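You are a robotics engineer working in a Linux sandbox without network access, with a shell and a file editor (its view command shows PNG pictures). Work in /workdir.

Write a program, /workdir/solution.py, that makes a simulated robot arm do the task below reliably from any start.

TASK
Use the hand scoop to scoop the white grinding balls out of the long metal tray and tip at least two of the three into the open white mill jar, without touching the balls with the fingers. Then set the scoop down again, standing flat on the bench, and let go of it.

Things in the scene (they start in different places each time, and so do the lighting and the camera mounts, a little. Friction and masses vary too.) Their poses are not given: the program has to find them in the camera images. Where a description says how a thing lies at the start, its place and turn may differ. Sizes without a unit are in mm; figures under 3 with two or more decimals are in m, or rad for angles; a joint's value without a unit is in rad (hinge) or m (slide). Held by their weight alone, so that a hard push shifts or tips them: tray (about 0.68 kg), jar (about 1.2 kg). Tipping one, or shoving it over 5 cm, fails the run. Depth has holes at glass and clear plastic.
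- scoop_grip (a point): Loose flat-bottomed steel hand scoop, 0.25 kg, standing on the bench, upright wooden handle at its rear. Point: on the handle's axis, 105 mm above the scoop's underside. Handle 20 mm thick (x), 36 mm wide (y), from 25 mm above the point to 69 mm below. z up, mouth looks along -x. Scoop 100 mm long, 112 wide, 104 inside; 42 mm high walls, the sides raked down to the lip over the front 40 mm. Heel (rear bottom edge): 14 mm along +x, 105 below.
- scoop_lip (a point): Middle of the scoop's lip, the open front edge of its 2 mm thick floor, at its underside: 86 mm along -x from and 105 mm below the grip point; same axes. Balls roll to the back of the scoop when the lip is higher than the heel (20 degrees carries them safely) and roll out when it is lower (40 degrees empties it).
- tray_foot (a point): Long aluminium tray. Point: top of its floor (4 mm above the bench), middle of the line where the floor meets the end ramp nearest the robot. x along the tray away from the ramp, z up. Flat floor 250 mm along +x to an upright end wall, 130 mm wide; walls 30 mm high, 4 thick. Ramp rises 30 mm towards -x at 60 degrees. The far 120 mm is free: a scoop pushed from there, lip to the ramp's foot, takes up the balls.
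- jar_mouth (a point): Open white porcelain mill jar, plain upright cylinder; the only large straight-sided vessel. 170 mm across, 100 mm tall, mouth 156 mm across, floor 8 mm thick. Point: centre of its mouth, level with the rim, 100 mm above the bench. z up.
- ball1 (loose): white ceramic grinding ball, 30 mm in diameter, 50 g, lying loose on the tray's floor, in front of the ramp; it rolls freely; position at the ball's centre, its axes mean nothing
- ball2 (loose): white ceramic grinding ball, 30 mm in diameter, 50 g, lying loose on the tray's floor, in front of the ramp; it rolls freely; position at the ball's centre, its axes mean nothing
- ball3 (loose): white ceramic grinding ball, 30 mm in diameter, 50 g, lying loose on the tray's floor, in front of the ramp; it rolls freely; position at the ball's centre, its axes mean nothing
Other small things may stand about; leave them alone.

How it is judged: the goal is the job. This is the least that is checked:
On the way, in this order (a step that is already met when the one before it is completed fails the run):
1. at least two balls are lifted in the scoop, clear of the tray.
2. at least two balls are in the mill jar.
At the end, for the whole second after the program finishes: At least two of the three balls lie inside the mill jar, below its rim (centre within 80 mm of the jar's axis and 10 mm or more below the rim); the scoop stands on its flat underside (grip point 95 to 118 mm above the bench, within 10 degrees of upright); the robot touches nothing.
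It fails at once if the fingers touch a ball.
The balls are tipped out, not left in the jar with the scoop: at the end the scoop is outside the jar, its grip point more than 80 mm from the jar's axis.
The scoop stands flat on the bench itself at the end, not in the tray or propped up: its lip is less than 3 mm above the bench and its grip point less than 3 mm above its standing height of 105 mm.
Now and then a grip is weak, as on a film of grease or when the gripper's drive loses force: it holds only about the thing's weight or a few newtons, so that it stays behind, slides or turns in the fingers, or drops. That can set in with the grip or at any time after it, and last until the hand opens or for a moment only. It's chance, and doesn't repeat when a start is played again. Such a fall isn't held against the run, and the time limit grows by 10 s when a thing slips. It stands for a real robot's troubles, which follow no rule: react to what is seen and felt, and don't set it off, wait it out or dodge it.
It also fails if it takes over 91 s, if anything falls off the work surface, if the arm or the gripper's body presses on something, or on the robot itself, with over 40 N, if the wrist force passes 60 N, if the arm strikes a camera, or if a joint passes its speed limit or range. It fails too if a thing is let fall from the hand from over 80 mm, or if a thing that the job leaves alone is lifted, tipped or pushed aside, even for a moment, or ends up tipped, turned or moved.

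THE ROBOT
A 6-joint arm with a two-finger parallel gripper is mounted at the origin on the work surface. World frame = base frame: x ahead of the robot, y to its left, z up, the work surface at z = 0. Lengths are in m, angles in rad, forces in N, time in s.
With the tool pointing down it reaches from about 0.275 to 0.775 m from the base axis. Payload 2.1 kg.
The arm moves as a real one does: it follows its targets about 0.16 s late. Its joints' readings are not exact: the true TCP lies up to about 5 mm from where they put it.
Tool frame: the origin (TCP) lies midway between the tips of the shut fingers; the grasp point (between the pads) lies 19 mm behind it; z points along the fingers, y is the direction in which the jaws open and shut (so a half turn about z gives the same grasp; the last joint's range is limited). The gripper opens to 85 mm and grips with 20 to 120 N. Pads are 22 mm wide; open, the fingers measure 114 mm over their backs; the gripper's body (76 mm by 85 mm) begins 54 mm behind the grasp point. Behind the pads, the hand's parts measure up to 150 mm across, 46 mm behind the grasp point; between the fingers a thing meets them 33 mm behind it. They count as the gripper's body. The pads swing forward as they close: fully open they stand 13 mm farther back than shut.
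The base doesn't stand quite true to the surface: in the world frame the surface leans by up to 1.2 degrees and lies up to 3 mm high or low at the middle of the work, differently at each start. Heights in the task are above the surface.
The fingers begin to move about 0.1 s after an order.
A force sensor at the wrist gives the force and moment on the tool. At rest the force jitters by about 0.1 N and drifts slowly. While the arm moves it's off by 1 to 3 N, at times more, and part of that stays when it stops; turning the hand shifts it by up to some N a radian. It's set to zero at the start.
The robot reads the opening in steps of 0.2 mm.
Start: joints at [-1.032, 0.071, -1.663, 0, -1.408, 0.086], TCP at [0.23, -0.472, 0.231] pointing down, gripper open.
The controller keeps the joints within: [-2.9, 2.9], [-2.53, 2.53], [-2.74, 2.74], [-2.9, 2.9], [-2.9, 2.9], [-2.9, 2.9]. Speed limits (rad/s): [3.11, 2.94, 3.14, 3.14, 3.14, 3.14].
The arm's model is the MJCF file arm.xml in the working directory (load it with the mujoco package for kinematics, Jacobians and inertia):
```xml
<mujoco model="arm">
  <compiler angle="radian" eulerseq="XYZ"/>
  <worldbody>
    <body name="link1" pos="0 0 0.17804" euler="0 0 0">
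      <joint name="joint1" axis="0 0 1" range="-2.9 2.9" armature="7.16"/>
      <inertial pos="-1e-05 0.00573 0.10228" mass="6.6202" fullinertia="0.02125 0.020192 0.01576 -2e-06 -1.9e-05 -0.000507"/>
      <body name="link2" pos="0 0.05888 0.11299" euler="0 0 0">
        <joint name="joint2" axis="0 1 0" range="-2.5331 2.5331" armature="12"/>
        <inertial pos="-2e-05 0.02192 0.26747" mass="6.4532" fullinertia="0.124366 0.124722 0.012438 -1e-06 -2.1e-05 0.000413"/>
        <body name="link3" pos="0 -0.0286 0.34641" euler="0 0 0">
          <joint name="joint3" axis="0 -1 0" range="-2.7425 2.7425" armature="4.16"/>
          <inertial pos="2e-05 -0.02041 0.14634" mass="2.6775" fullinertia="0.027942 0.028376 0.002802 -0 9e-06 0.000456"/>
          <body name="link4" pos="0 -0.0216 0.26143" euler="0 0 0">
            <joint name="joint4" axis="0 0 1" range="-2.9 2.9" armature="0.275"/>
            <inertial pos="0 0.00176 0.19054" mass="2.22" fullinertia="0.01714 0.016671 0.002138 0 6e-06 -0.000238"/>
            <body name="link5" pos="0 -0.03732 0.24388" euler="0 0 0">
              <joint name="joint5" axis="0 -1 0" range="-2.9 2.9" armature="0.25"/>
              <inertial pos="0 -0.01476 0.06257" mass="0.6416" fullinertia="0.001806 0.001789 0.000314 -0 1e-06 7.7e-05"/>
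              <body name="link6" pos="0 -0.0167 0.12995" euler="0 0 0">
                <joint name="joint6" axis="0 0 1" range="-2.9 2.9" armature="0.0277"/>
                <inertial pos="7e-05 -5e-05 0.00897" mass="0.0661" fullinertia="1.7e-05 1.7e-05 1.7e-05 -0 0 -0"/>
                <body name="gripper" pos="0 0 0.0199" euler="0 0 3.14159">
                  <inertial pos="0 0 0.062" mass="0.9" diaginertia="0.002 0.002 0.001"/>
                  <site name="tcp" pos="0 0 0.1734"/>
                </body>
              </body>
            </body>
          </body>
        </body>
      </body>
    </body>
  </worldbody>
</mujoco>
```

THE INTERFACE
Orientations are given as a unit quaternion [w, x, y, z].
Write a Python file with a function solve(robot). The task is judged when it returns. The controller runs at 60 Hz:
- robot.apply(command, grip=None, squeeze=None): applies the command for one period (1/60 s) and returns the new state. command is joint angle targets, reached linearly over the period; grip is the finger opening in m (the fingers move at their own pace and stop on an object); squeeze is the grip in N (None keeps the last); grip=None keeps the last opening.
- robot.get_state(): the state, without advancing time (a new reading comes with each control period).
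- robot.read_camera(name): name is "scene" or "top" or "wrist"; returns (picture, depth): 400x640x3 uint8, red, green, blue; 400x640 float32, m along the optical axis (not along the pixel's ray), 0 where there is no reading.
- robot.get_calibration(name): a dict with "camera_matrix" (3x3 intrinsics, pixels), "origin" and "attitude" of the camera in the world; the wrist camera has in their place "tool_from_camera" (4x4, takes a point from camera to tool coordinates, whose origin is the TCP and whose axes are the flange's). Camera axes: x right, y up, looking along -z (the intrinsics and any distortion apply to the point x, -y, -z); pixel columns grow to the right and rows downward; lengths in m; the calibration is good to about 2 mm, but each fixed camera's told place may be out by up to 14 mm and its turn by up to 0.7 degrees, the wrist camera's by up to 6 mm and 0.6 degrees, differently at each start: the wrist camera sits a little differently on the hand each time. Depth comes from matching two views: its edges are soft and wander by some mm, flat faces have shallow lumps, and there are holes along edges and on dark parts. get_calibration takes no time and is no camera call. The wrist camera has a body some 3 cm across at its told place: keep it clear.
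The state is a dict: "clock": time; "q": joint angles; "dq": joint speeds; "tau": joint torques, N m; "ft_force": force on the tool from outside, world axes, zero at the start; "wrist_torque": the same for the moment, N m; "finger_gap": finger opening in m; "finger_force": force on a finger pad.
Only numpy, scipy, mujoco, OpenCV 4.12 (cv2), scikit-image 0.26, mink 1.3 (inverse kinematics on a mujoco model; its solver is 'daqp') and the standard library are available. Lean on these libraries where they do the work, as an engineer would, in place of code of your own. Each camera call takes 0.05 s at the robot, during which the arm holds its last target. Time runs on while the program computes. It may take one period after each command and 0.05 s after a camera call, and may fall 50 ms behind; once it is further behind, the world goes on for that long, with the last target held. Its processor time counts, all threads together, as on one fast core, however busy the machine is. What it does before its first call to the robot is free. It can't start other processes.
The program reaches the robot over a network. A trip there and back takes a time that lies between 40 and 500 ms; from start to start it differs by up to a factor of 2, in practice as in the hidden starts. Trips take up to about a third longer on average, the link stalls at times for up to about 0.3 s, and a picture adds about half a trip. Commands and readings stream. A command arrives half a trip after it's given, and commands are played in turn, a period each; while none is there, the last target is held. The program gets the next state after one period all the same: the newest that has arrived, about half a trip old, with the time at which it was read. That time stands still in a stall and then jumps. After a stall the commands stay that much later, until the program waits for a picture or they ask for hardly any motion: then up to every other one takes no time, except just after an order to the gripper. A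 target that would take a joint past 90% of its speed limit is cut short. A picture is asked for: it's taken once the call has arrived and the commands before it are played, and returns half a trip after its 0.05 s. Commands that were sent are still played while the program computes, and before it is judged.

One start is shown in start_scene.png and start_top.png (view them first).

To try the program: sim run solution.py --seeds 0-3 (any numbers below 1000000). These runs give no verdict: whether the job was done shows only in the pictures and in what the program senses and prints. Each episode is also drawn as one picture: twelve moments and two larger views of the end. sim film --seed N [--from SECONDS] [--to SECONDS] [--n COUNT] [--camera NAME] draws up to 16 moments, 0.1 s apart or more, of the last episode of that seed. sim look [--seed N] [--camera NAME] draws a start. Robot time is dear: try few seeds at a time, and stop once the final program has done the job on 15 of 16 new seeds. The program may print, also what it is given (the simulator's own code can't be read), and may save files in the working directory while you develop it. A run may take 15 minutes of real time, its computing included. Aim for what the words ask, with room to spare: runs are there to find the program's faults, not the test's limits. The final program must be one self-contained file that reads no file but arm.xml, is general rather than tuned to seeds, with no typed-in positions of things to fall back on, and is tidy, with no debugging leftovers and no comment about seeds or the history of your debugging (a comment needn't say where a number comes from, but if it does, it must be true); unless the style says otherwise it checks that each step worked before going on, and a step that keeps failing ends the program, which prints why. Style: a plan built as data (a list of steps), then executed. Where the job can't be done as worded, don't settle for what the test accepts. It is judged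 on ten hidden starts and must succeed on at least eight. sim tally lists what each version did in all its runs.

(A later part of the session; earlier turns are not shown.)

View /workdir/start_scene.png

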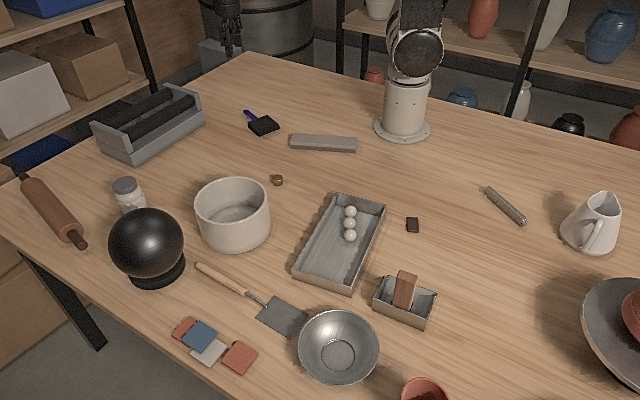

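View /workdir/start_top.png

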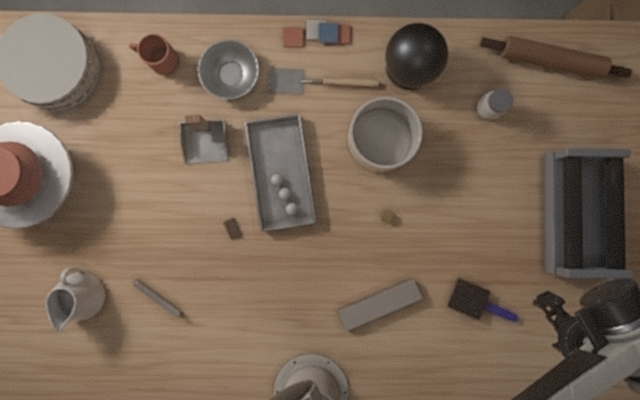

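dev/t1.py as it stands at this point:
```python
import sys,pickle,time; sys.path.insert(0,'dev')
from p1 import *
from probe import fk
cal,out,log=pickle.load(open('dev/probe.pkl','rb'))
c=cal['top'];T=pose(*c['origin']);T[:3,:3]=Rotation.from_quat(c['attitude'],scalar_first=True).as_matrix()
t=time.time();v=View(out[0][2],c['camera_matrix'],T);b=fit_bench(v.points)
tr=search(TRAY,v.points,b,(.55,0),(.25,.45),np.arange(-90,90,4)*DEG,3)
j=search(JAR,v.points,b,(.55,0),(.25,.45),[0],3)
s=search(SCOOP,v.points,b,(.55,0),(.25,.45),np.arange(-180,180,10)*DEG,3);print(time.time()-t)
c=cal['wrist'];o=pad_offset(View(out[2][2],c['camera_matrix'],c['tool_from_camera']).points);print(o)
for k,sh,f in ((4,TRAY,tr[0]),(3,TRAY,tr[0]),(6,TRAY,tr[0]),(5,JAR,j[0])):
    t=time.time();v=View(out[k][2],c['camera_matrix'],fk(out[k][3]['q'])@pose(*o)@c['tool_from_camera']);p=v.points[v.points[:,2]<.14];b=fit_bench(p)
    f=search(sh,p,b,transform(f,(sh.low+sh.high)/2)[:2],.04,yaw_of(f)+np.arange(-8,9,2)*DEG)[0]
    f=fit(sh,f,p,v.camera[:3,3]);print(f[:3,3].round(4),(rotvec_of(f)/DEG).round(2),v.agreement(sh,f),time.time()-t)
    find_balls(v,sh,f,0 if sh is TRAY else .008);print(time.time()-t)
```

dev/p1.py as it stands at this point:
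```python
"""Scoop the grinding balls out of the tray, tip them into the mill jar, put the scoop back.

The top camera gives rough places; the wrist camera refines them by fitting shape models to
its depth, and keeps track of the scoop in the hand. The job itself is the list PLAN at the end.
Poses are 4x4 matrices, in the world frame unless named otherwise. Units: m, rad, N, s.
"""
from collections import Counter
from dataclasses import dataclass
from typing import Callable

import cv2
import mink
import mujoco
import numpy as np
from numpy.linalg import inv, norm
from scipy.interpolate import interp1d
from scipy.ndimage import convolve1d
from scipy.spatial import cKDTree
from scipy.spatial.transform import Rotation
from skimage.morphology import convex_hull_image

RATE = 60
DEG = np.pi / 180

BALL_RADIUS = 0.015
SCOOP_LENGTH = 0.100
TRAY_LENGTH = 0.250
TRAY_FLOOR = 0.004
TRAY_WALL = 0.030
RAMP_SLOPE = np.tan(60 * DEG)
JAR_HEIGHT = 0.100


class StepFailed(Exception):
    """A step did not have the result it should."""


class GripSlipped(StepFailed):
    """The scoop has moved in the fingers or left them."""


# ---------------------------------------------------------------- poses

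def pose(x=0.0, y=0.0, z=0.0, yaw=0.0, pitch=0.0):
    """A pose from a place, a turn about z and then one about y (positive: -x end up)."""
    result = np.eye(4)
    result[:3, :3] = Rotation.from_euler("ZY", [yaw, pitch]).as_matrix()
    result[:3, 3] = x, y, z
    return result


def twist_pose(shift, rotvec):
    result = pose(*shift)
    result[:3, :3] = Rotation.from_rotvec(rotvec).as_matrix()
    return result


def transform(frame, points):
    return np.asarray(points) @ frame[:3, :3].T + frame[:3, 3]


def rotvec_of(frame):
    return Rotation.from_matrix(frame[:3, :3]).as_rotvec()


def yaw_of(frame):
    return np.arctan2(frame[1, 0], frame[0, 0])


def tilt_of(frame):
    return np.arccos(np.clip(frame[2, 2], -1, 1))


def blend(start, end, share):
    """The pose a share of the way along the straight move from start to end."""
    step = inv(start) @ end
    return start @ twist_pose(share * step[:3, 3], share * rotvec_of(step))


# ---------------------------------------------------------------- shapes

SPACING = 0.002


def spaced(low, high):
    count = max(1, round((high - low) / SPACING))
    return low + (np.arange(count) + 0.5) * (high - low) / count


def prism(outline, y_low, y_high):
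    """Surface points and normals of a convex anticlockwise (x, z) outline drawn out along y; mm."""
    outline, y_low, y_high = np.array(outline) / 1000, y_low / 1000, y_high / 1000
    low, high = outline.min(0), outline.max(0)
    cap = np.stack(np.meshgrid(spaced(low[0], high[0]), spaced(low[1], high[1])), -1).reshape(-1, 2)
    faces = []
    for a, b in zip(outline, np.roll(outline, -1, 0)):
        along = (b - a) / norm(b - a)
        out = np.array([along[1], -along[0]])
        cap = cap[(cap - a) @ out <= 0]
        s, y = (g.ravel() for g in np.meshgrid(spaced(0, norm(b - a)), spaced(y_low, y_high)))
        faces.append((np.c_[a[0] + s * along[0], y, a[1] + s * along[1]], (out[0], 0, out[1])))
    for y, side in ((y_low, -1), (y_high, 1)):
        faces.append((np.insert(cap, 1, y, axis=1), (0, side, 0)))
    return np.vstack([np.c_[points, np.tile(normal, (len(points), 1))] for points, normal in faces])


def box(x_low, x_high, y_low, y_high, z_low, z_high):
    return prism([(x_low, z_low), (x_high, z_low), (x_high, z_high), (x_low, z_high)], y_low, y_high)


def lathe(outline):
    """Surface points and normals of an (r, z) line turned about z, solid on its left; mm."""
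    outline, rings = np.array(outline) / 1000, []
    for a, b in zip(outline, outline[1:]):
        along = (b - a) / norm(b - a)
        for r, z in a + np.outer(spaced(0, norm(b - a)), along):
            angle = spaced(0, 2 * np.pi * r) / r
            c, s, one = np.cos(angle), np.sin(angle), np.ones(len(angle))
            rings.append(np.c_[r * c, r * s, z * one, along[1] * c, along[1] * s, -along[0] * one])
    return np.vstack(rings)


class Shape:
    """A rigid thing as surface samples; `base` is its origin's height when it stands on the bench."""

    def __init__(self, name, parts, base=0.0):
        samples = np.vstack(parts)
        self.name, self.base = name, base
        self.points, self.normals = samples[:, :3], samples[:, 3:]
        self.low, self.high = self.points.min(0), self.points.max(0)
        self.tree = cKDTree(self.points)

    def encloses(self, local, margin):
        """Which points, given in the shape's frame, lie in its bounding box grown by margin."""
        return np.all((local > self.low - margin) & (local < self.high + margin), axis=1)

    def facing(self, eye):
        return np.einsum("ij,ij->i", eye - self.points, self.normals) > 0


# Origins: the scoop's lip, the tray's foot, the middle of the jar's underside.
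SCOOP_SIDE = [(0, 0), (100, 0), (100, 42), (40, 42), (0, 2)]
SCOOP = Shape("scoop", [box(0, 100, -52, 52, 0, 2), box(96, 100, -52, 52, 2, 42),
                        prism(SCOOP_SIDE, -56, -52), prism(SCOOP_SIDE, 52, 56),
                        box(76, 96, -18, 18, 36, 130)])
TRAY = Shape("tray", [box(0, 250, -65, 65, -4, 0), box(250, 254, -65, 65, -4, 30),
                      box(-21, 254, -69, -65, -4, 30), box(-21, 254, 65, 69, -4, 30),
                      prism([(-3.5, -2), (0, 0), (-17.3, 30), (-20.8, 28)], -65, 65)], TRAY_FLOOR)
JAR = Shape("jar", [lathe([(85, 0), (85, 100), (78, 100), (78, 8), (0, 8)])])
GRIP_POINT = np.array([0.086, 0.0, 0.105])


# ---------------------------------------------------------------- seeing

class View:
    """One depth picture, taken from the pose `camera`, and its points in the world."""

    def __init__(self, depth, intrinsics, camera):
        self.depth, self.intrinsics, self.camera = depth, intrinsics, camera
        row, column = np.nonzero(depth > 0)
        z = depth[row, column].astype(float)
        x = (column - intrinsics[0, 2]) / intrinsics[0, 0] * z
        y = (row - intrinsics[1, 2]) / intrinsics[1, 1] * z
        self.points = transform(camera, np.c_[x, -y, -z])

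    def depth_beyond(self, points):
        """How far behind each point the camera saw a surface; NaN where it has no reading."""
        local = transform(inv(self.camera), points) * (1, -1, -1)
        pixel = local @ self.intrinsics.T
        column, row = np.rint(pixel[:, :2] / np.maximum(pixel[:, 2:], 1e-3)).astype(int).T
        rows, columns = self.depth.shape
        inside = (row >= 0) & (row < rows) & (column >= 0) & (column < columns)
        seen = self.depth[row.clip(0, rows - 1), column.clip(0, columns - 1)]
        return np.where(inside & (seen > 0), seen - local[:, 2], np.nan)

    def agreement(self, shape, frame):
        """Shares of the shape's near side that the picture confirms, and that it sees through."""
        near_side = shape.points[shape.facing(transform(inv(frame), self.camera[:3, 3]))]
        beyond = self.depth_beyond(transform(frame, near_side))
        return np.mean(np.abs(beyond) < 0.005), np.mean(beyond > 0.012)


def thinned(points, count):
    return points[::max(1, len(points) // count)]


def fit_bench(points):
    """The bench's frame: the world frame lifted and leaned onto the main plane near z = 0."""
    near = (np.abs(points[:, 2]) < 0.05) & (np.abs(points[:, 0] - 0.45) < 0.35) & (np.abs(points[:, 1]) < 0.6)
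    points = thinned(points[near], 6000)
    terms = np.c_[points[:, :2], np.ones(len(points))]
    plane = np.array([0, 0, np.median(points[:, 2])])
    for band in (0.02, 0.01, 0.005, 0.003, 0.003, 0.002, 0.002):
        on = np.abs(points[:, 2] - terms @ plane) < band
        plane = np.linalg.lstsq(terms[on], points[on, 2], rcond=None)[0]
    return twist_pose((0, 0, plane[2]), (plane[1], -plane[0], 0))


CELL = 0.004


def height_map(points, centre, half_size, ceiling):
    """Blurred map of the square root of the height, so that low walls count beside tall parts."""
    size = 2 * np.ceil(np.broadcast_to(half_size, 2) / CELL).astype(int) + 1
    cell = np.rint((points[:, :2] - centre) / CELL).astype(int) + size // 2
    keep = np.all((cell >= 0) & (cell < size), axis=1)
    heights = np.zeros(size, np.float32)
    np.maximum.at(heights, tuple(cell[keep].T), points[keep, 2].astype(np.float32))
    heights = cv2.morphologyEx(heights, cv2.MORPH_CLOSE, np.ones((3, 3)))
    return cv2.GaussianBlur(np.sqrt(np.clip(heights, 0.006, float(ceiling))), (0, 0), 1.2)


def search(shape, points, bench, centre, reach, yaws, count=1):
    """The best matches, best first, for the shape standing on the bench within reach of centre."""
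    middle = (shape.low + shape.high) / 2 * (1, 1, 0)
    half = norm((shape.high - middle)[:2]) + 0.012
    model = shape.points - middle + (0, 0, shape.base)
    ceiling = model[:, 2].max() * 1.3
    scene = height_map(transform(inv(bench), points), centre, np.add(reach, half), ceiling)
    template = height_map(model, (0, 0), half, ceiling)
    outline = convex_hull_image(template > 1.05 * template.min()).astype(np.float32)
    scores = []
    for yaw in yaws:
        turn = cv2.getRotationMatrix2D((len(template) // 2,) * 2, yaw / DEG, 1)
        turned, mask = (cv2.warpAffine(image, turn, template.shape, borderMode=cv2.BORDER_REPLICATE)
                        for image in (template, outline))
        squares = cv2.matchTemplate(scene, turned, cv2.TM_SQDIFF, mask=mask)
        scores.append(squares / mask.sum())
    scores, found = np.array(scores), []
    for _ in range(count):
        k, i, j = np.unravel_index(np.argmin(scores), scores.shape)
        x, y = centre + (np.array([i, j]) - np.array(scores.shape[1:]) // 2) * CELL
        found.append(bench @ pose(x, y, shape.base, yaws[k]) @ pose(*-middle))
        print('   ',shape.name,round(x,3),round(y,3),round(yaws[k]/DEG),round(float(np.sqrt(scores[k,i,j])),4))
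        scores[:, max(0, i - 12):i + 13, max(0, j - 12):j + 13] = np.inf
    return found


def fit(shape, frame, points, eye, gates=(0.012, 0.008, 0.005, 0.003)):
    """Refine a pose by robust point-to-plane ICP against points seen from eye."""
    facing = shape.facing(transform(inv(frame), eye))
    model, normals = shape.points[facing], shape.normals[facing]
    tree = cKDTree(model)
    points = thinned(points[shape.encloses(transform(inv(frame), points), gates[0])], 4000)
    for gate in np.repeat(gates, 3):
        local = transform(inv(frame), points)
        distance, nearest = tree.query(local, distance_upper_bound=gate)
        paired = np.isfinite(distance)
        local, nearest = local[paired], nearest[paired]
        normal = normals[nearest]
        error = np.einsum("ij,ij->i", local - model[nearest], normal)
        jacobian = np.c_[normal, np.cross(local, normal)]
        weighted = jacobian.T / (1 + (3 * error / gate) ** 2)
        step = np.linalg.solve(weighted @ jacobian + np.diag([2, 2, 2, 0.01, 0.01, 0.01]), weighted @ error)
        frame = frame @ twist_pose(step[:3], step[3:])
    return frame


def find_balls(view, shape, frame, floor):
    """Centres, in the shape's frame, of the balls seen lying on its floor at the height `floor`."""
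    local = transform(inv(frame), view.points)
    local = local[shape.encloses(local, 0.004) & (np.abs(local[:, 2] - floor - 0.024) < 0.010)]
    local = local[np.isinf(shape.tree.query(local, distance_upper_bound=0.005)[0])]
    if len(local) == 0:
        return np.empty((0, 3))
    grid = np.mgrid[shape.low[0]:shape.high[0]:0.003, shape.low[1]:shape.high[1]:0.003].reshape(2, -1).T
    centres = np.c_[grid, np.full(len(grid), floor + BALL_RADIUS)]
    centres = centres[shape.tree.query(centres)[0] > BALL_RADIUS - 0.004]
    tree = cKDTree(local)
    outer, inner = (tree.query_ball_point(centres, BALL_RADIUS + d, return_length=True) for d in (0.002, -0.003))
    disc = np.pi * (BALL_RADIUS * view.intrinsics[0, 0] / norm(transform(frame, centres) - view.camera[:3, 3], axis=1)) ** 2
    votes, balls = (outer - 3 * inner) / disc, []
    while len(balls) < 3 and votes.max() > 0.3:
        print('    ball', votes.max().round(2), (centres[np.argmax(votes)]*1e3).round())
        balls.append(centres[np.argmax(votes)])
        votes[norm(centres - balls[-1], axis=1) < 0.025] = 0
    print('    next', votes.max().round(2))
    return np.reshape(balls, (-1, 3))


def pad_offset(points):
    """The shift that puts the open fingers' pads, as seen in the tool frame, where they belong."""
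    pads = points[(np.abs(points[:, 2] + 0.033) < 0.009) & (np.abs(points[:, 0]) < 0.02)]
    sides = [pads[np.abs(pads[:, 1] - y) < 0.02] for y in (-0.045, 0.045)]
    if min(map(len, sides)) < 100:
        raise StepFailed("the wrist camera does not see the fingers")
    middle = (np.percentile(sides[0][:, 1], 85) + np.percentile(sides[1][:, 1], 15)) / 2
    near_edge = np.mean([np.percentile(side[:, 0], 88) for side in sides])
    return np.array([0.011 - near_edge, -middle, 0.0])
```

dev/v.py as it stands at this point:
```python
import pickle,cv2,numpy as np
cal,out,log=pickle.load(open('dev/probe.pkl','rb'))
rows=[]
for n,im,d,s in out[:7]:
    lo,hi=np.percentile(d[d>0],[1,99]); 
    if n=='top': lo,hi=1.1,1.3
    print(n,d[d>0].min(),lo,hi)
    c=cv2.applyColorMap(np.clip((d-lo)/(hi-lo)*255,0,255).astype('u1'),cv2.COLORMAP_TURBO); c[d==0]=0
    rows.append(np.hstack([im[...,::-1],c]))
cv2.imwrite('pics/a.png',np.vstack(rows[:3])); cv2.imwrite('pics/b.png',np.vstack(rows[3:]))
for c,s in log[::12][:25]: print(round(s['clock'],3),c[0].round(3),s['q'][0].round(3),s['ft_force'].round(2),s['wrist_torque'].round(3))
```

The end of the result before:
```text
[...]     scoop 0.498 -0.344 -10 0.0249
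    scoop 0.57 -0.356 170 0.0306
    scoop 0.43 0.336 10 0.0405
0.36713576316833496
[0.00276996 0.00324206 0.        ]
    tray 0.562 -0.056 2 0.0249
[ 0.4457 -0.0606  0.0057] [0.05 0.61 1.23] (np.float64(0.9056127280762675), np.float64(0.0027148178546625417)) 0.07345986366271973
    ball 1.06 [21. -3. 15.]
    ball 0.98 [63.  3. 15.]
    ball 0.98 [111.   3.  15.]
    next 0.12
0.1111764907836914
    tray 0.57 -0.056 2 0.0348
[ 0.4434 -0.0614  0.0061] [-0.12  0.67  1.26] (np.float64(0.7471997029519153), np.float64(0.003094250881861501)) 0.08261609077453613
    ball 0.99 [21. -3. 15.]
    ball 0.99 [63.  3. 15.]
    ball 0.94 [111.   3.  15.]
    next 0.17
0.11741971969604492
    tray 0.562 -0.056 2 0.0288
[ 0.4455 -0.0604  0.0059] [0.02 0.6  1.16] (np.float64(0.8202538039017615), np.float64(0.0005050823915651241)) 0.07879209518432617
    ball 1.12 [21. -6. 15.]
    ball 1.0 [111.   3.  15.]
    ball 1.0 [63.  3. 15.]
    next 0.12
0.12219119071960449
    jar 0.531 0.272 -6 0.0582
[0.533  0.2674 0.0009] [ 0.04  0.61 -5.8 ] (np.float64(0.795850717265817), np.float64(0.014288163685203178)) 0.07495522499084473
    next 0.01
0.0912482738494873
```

```bash
cd /workdir && python - <<'E'
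s=open('dev/p1.py').read()
s=s.replace("""    outline = convex_hull_image(template > 1.05 * template.min()).astype(np.float32)
""","""    outline = convex_hull_image(template > 1.05 * template.min()).astype(np.float32)
    outline = cv2.dilate(outline, np.ones((3, 3)))
""")
s=s.replace("""        squares = cv2.matchTemplate(scene, turned, cv2.TM_SQDIFF, mask=mask)
        scores.append(squares / mask.sum())
""","""        squares = cv2.matchTemplate(scene, turned, cv2.TM_SQDIFF, mask=mask) / mask.sum()
        likeness = cv2.matchTemplate(scene, turned, cv2.TM_CCOEFF_NORMED, mask=mask)
        scores.append(squares * (1.1 - np.nan_to_num(likeness, posinf=0, neginf=0).clip(-1, 1)) ** 2)
""")
open('dev/p1.py','w').write(s)
E
python dev/t1.py | head -14
```

```text
    tray 0.55 -0.044 2 0.0102
    tray 0.318 0.324 -38 0.0138
    tray 0.574 -0.176 -2 0.0157
    jar 0.522 0.28 0 0.0111
    jar 0.614 -0.04 0 0.0498
    jar 0.498 -0.112 0 0.0553
    scoop 0.498 -0.344 -10 0.0047
    scoop 0.57 -0.356 170 0.0071
    scoop 0.45 -0.208 100 0.0104
0.9824378490447998
[0.00276996 0.00324206 0.        ]
    tray 0.562 -0.056 2 0.0089
[ 0.4457 -0.0606  0.0057] [0.05 0.61 1.23] (np.float64(0.9056127280762675), np.float64(0.0027148178546625417)) 0.0962684154510498
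    ball 1.06 [21. -3. 15.]
```

```bash
cd /workdir && python - <<'E'
s=open('dev/p1.py').read()
a=s.index("        squares = cv2.matchT"); b=s.index("    scores, found")
s=s[:a]+"""        likeness = cv2.matchTemplate(scene, turned, cv2.TM_CCOEFF_NORMED, mask=mask)
        scores.append(1 - np.nan_to_num(likeness, posinf=0, neginf=0).clip(-1, 1))
"""+s[b:]
s=s.replace("round(float(np.sqrt(scores[k,i,j])),4)","round(float(1-scores[k,i,j]),3)")
open('dev/p1.py','w').write(s)
E
python dev/t1.py | head -10; sed -e "s/cal\['top'\]/cal['scene']/; s/out\[0\]/out[1]/" dev/t1.py > dev/t2.py; python dev/t2.py | head -10
```

```text
    tray 0.55 -0.044 2 0.607
    tray 0.318 0.324 -38 0.49
    tray 0.318 -0.252 38 0.447
    jar 0.522 0.28 0 0.815
    jar 0.614 -0.04 0 0.336
    jar 0.302 0.388 0 0.284
    scoop 0.498 -0.344 -10 0.906
    scoop 0.45 -0.208 100 0.904
    scoop 0.57 -0.356 170 0.858
0.663771390914917
    tray 0.562 -0.068 2 0.755
    tray 0.626 -0.26 -86 0.464
    tray 0.626 -0.064 2 0.448
    jar 0.534 0.264 0 0.835
    jar 0.626 -0.068 0 0.413
    jar 0.622 -0.4 0 0.269
    scoop 0.462 -0.228 100 0.885
    scoop 0.402 0.128 60 0.841
    scoop 0.514 -0.364 -10 0.779
0.6736013889312744
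```

```bash
cd /workdir && python - <<'E'
s=open('dev/p1.py').read()
a=s.index("        likeness = cv2.matchT"); b=s.index("    scores, found")
s=s[:a]+"""        squares = cv2.matchTemplate(scene, turned, cv2.TM_SQDIFF, mask=mask) / mask.sum()
        likeness = cv2.matchTemplate(scene, turned, cv2.TM_CCOEFF_NORMED, mask=mask)
        scores.append(squares * (1.1 - np.nan_to_num(likeness, posinf=0, neginf=0).clip(-1, 1)))
"""+s[b:]
s=s.replace("round(float(1-scores[k,i,j]),3)","round(float(1e3*scores[k,i,j]),3)")
s=s.replace('''def fit(shape''','''def merged_overview(views):
    """The points of two fixed views, levelled on the bench and slid onto each other."""
    clouds = [transform(inv(fit_bench(view.points)), view.points) for view in views]
    clouds = [cloud[(cloud[:, 2] > 0.005) & (cloud[:, 2] < 0.2)] for cloud in clouds]
    wide = height_map(clouds[0], WORK_CENTRE, WORK_REACH + 0.05, 0.1)
    narrow = height_map(clouds[1], WORK_CENTRE, WORK_REACH, 0.1)
    likeness = cv2.matchTemplate(wide, narrow, cv2.TM_CCOEFF_NORMED)
    best = np.unravel_index(np.argmax(likeness), likeness.shape)
    half_shift = np.append(best - np.array(likeness.shape) // 2, 0) * CELL / 2
    return np.vstack([clouds[0] - half_shift, clouds[1] + half_shift])


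def fit(shape''')
s=s.replace("CELL = 0.004\n","CELL = 0.004\nWORK_CENTRE, WORK_REACH = np.array([0.52, 0.0]), np.array([0.25, 0.48])\n")
open('dev/p1.py','w').write(s)
E
cat > dev/t2.py <<'E'
import sys,pickle,time; sys.path.insert(0,'dev')
from p1 import *
cal,out,log=pickle.load(open('dev/probe.pkl','rb'))
V=[]
t=time.time()
for k,n in enumerate(('top','scene')):
    c=cal[n];T=pose(*c['origin']);T[:3,:3]=Rotation.from_quat(c['attitude'],scalar_first=True).as_matrix()
    V.append(View(out[k][2],c['camera_matrix'],T))
p=merged_overview(V);b=np.eye(4)
tr=search(TRAY,p,b,WORK_CENTRE,WORK_REACH,np.arange(-90,90,4)*DEG,3)
j=search(JAR,p,b,WORK_CENTRE,WORK_REACH,[0],3)
s=search(SCOOP,p,b,WORK_CENTRE,WORK_REACH,np.arange(-180,180,10)*DEG,3);print(time.time()-t)
E
python dev/t2.py
```

```text
    tray 0.556 -0.056 2 0.342
    tray 0.636 -0.248 -86 0.38
    tray 0.288 0.268 -42 0.426
    jar 0.528 0.272 0 1.342
    jar 0.616 -0.06 0 2.364
    jar 0.504 -0.124 0 3.585
    scoop 0.456 -0.22 100 0.514
    scoop 0.504 -0.356 -10 0.753
    scoop 0.404 0.14 60 0.758
0.9827253818511963
```

```bash
cd /workdir && cat > dev/snap.py <<'E'
import pickle,glob
def solve(robot):
    cal={n:robot.get_calibration(n) for n in ('top','scene','wrist')}
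    out=[(n,*robot.read_camera(n),robot.get_state()) for n in cal]
    pickle.dump((cal,out,[]),open('dev/snap%02d.pkl'%len(glob.glob('dev/snap*.pkl')),'wb')); print(out[-1][3]['clock'])
E
for s in 0 2 3 5 6 7 8 9; do sim run dev/snap.py --seeds $s | head -1; done
python - <<'E'
s=open('dev/p1.py').read()
a=s.index("def search("); b=s.index("def fit(shape")
s=s[:a]+'''def likeness(scene, template, mask):
    """Concordance (1: same pattern, same heights) of the masked template at each place in the scene."""
    weights = mask / mask.sum()
    mean, square, product = (cv2.matchTemplate(image, kernel, cv2.TM_CCORR) for image, kernel
                             in ((scene, weights), (scene ** 2, weights), (scene, weights * template)))
    shared = 2 * mean * np.sum(weights * template)
    return (2 * product - shared) / (square + np.sum(weights * template ** 2) - shared)


def search(shape, clouds, centre, reach, yaws, count=1):
    """The best matches, best first, for the shape standing within reach of centre.

    Clouds and matches are in the bench's frame; the clouds' verdicts are added up.
    """
    middle = (shape.low + shape.high) / 2 * (1, 1, 0)
    half = norm((shape.high - middle)[:2]) + 0.012
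    model = shape.points - middle + (0, 0, shape.base)
    ceiling = model[:, 2].max() * 1.3
    scenes = [height_map(cloud, centre, np.add(reach, half), ceiling) for cloud in clouds]
    template = height_map(model, (0, 0), half, ceiling)
    outline = convex_hull_image(template > 1.05 * template.min()).astype(np.float32)
    outline = cv2.dilate(outline, np.ones((3, 3)))
    scores = []
    for yaw in yaws:
        turn = cv2.getRotationMatrix2D((len(template) // 2,) * 2, yaw / DEG, 1)
        turned, mask = (cv2.warpAffine(image, turn, template.shape, borderMode=cv2.BORDER_REPLICATE)
                        for image in (template, outline))
        scores.append(sum(likeness(scene, turned, mask) for scene in scenes))
    scores, found = np.array(scores), []
    for _ in range(count):
        k, i, j = np.unravel_index(np.argmax(scores), scores.shape)
        x, y = centre + (np.array([i, j]) - np.array(scores.shape[1:]) // 2) * CELL
        found.append(pose(x, y, shape.base, yaws[k]) @ pose(*-middle))
        print('   ',shape.name,round(x,3),round(y,3),round(yaws[k]/DEG),round(float(scores[k,i,j])/len(scenes),2),end='')
        scores[:, max(0, i - 18):i + 19, max(0, j - 18):j + 19] = -np.inf
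    print()
    return found


def levelled_pair(views):
    """The points of two fixed views, each levelled on the bench, slid onto each other."""
    clouds = [transform(inv(fit_bench(view.points)), view.points) for view in views]
    clouds = [cloud[(cloud[:, 2] > 0.005) & (cloud[:, 2] < 0.2)] for cloud in clouds]
    wide = height_map(clouds[0], WORK_CENTRE, WORK_REACH + 0.05, 0.1)
    narrow = height_map(clouds[1], WORK_CENTRE, WORK_REACH, 0.1)
    match = cv2.matchTemplate(wide, narrow, cv2.TM_CCOEFF_NORMED)
    best = np.unravel_index(np.argmax(match), match.shape)
    half_shift = np.append(best - np.array(match.shape) // 2, 0) * CELL / 2
    return [clouds[0] - half_shift, clouds[1] + half_shift]


'''+s[b:]
open('dev/p1.py','w').write(s)
E
cat > dev/t2.py <<'E'
import sys,pickle,time,glob; sys.path.insert(0,'dev')
from p1 import *
for f in ['dev/probe.pkl']+sorted(glob.glob('dev/snap*.pkl')):
  cal,out,log=pickle.load(open(f,'rb'))
  V=[]
  t=time.process_time()
  for k,n in enumerate(('top','scene')):
    c=cal[n];T=pose(*c['origin']);T[:3,:3]=Rotation.from_quat(c['attitude'],scalar_first=True).as_matrix()
    V.append(View(out[k][2],c['camera_matrix'],T))
  p=levelled_pair(V)
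  for p in (p,p[:1]):
    tr=search(TRAY,p,WORK_CENTRE,WORK_REACH,np.arange(-90,90,4)*DEG,2)
    j=search(JAR,p,WORK_CENTRE,WORK_REACH,[0],2)
    s=search(SCOOP,p,WORK_CENTRE,WORK_REACH,np.arange(-180,180,10)*DEG,2);print(time.process_time()-t)
  c=cal['wrist'];print(pad_offset(View(out[2][2],c['camera_matrix'],c['tool_from_camera']).points).round(4))
E
python dev/t2.py
```

```text
seed 0: ran (1.91 s)
seed 2: ran (1.86 s)
seed 3: ran (1.87 s)
seed 5: ran (2.02 s)
seed 6: ran (1.75 s)
seed 7: ran (1.87 s)
seed 8: ran (1.87 s)
seed 9: ran (1.82 s)
    tray 0.556 -0.056 2 0.58    tray 0.66 0.12 -50 0.38
    jar 0.528 0.272 0 0.73    jar 0.616 -0.388 0 0.22
    scoop 0.508 -0.356 -10 0.81    scoop 0.584 -0.364 170 0.74
0.674077777
    tray 0.556 -0.056 2 0.59    tray 0.324 0.312 -38 0.42
    jar 0.528 0.272 0 0.78    jar 0.616 -0.384 0 0.21
    scoop 0.504 -0.356 -10 0.9    scoop 0.58 -0.36 -180 0.86
0.808173929
[0.0028 0.0032 0.    ]
    tray 0.56 0.016 -14 0.56    tray 0.356 -0.132 26 0.43
    jar 0.564 -0.36 0 0.75    jar 0.62 -0.004 0 0.22
    scoop 0.588 0.316 30 0.87    scoop 0.664 0.332 -180 0.73
0.6849828340000002
    tray 0.56 0.016 -14 0.57    tray 0.356 -0.128 26 0.43
    jar 0.564 -0.36 0 0.78    jar 0.684 -0.456 0 0.25
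    scoop 0.588 0.32 20 0.92    scoop 0.664 0.34 -170 0.78
0.8224679050000001
[ 0.0031 -0.0029  0.    ]
    tray 0.552 0.012 2 0.58    tray 0.336 0.316 -34 0.42
    jar 0.484 -0.176 0 0.79    jar 0.712 0.156 0 0.23
    scoop 0.604 0.18 0 0.81    scoop 0.68 0.18 -180 0.75
0.657990801
    tray 0.552 0.016 2 0.59    tray 0.336 0.316 -34 0.42
    jar 0.484 -0.176 0 0.86    jar 0.716 0.16 0 0.23
    scoop 0.604 0.18 0 0.92    scoop 0.68 0.18 -180 0.83
0.791597023
[ 0.0045 -0.0014  0.    ]
    tray 0.6 0.028 2 0.63    tray 0.336 0.308 -30 0.44
    jar 0.632 0.316 0 0.72    jar 0.66 0.024 0 0.21
    scoop 0.436 -0.216 -10 0.85    scoop 0.512 -0.228 170 0.76
0.6456335080000004
    tray 0.6 0.028 2 0.65    tray 0.756 0.156 -54 0.47
    jar 0.632 0.316 0 0.79    jar 0.744 0.216 0 0.21
    scoop 0.432 -0.22 -10 0.9    scoop 0.508 -0.232 170 0.84
0.7788913989999999
[-0.0003 -0.0011  0.    ]
    tray 0.548 -0.052 -14 0.55    tray 0.336 0.308 -34 0.44
    jar 0.628 -0.268 0 0.73    jar 0.704 0.128 0 0.24
    scoop 0.592 0.16 -20 0.76    scoop 0.668 0.152 -180 0.68
0.6383420659999999
    tray 0.548 -0.052 -14 0.54    tray 0.34 0.312 -34 0.46
    jar 0.624 -0.268 0 0.78    jar 0.704 0.124 0 0.26
    scoop 0.596 0.164 -20 0.88    scoop 0.672 0.148 170 0.73
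0.7678898949999997
[-0.0037 -0.0022  0.    ]
    tray 0.568 0.1 6 0.61    tray 0.34 -0.088 26 0.4
    jar 0.56 -0.164 0 0.79    jar 0.624 0.104 0 0.24
    scoop 0.5 0.308 -20 0.78    scoop 0.576 0.296 -180 0.74
0.651347897
    tray 0.568 0.1 6 0.66    tray 0.66 0.248 -14 0.44
    jar 0.564 -0.164 0 0.83    jar 0.612 0.28 0 0.2
    scoop 0.504 0.308 -20 0.85    scoop 0.58 0.296 170 0.72
0.7859477590000008
[ 0.0003 -0.0027  0.    ]
    tray 0.556 0.112 6 0.58    tray 0.348 -0.116 26 0.39
    jar 0.484 0.328 0 0.74    jar 0.616 0.116 0 0.23
    scoop 0.532 -0.332 0 0.82    scoop 0.608 -0.328 -180 0.78
0.6593830459999994
    tray 0.552 0.112 6 0.55    tray 0.668 0.124 6 0.41
    jar 0.48 0.328 0 0.78    jar 0.648 -0.348 0 0.21
    scoop 0.536 -0.336 10 0.94    scoop 0.612 -0.332 -180 0.83
0.7939846379999995
[0.0001 0.0008 0.    ]
    tray 0.608 0.144 10 0.6    tray 0.652 0.296 -6 0.39
    jar 0.448 0.328 0 0.75    jar 0.54 0.2 0 0.27
    scoop 0.508 -0.24 -20 0.79    scoop 0.584 -0.256 170 0.68
0.6657269079999999
    tray 0.608 0.144 10 0.58    tray 0.652 0.288 10 0.43
    jar 0.448 0.328 0 0.77    jar 0.54 0.2 0 0.24
    scoop 0.508 -0.244 -20 0.87    scoop 0.584 -0.26 170 0.74
0.7993524499999998
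[0.0013 0.0014 0.    ]
    tray 0.564 -0.088 -2 0.53    tray 0.332 0.308 -38 0.41
    jar 0.64 -0.328 0 0.69    jar 0.524 -0.228 0 0.22
    scoop 0.628 0.16 -20 0.78    scoop 0.704 0.156 -170 0.72
0.6584835759999992
    tray 0.568 -0.088 -2 0.54    tray 0.644 -0.028 86 0.42
    jar 0.64 -0.328 0 0.75    jar 0.744 0.14 0 0.23
    scoop 0.632 0.164 -20 0.93    scoop 0.708 0.152 -180 0.76
0.7890202660000005
[ 0.0003 -0.0033  0.    ]
```

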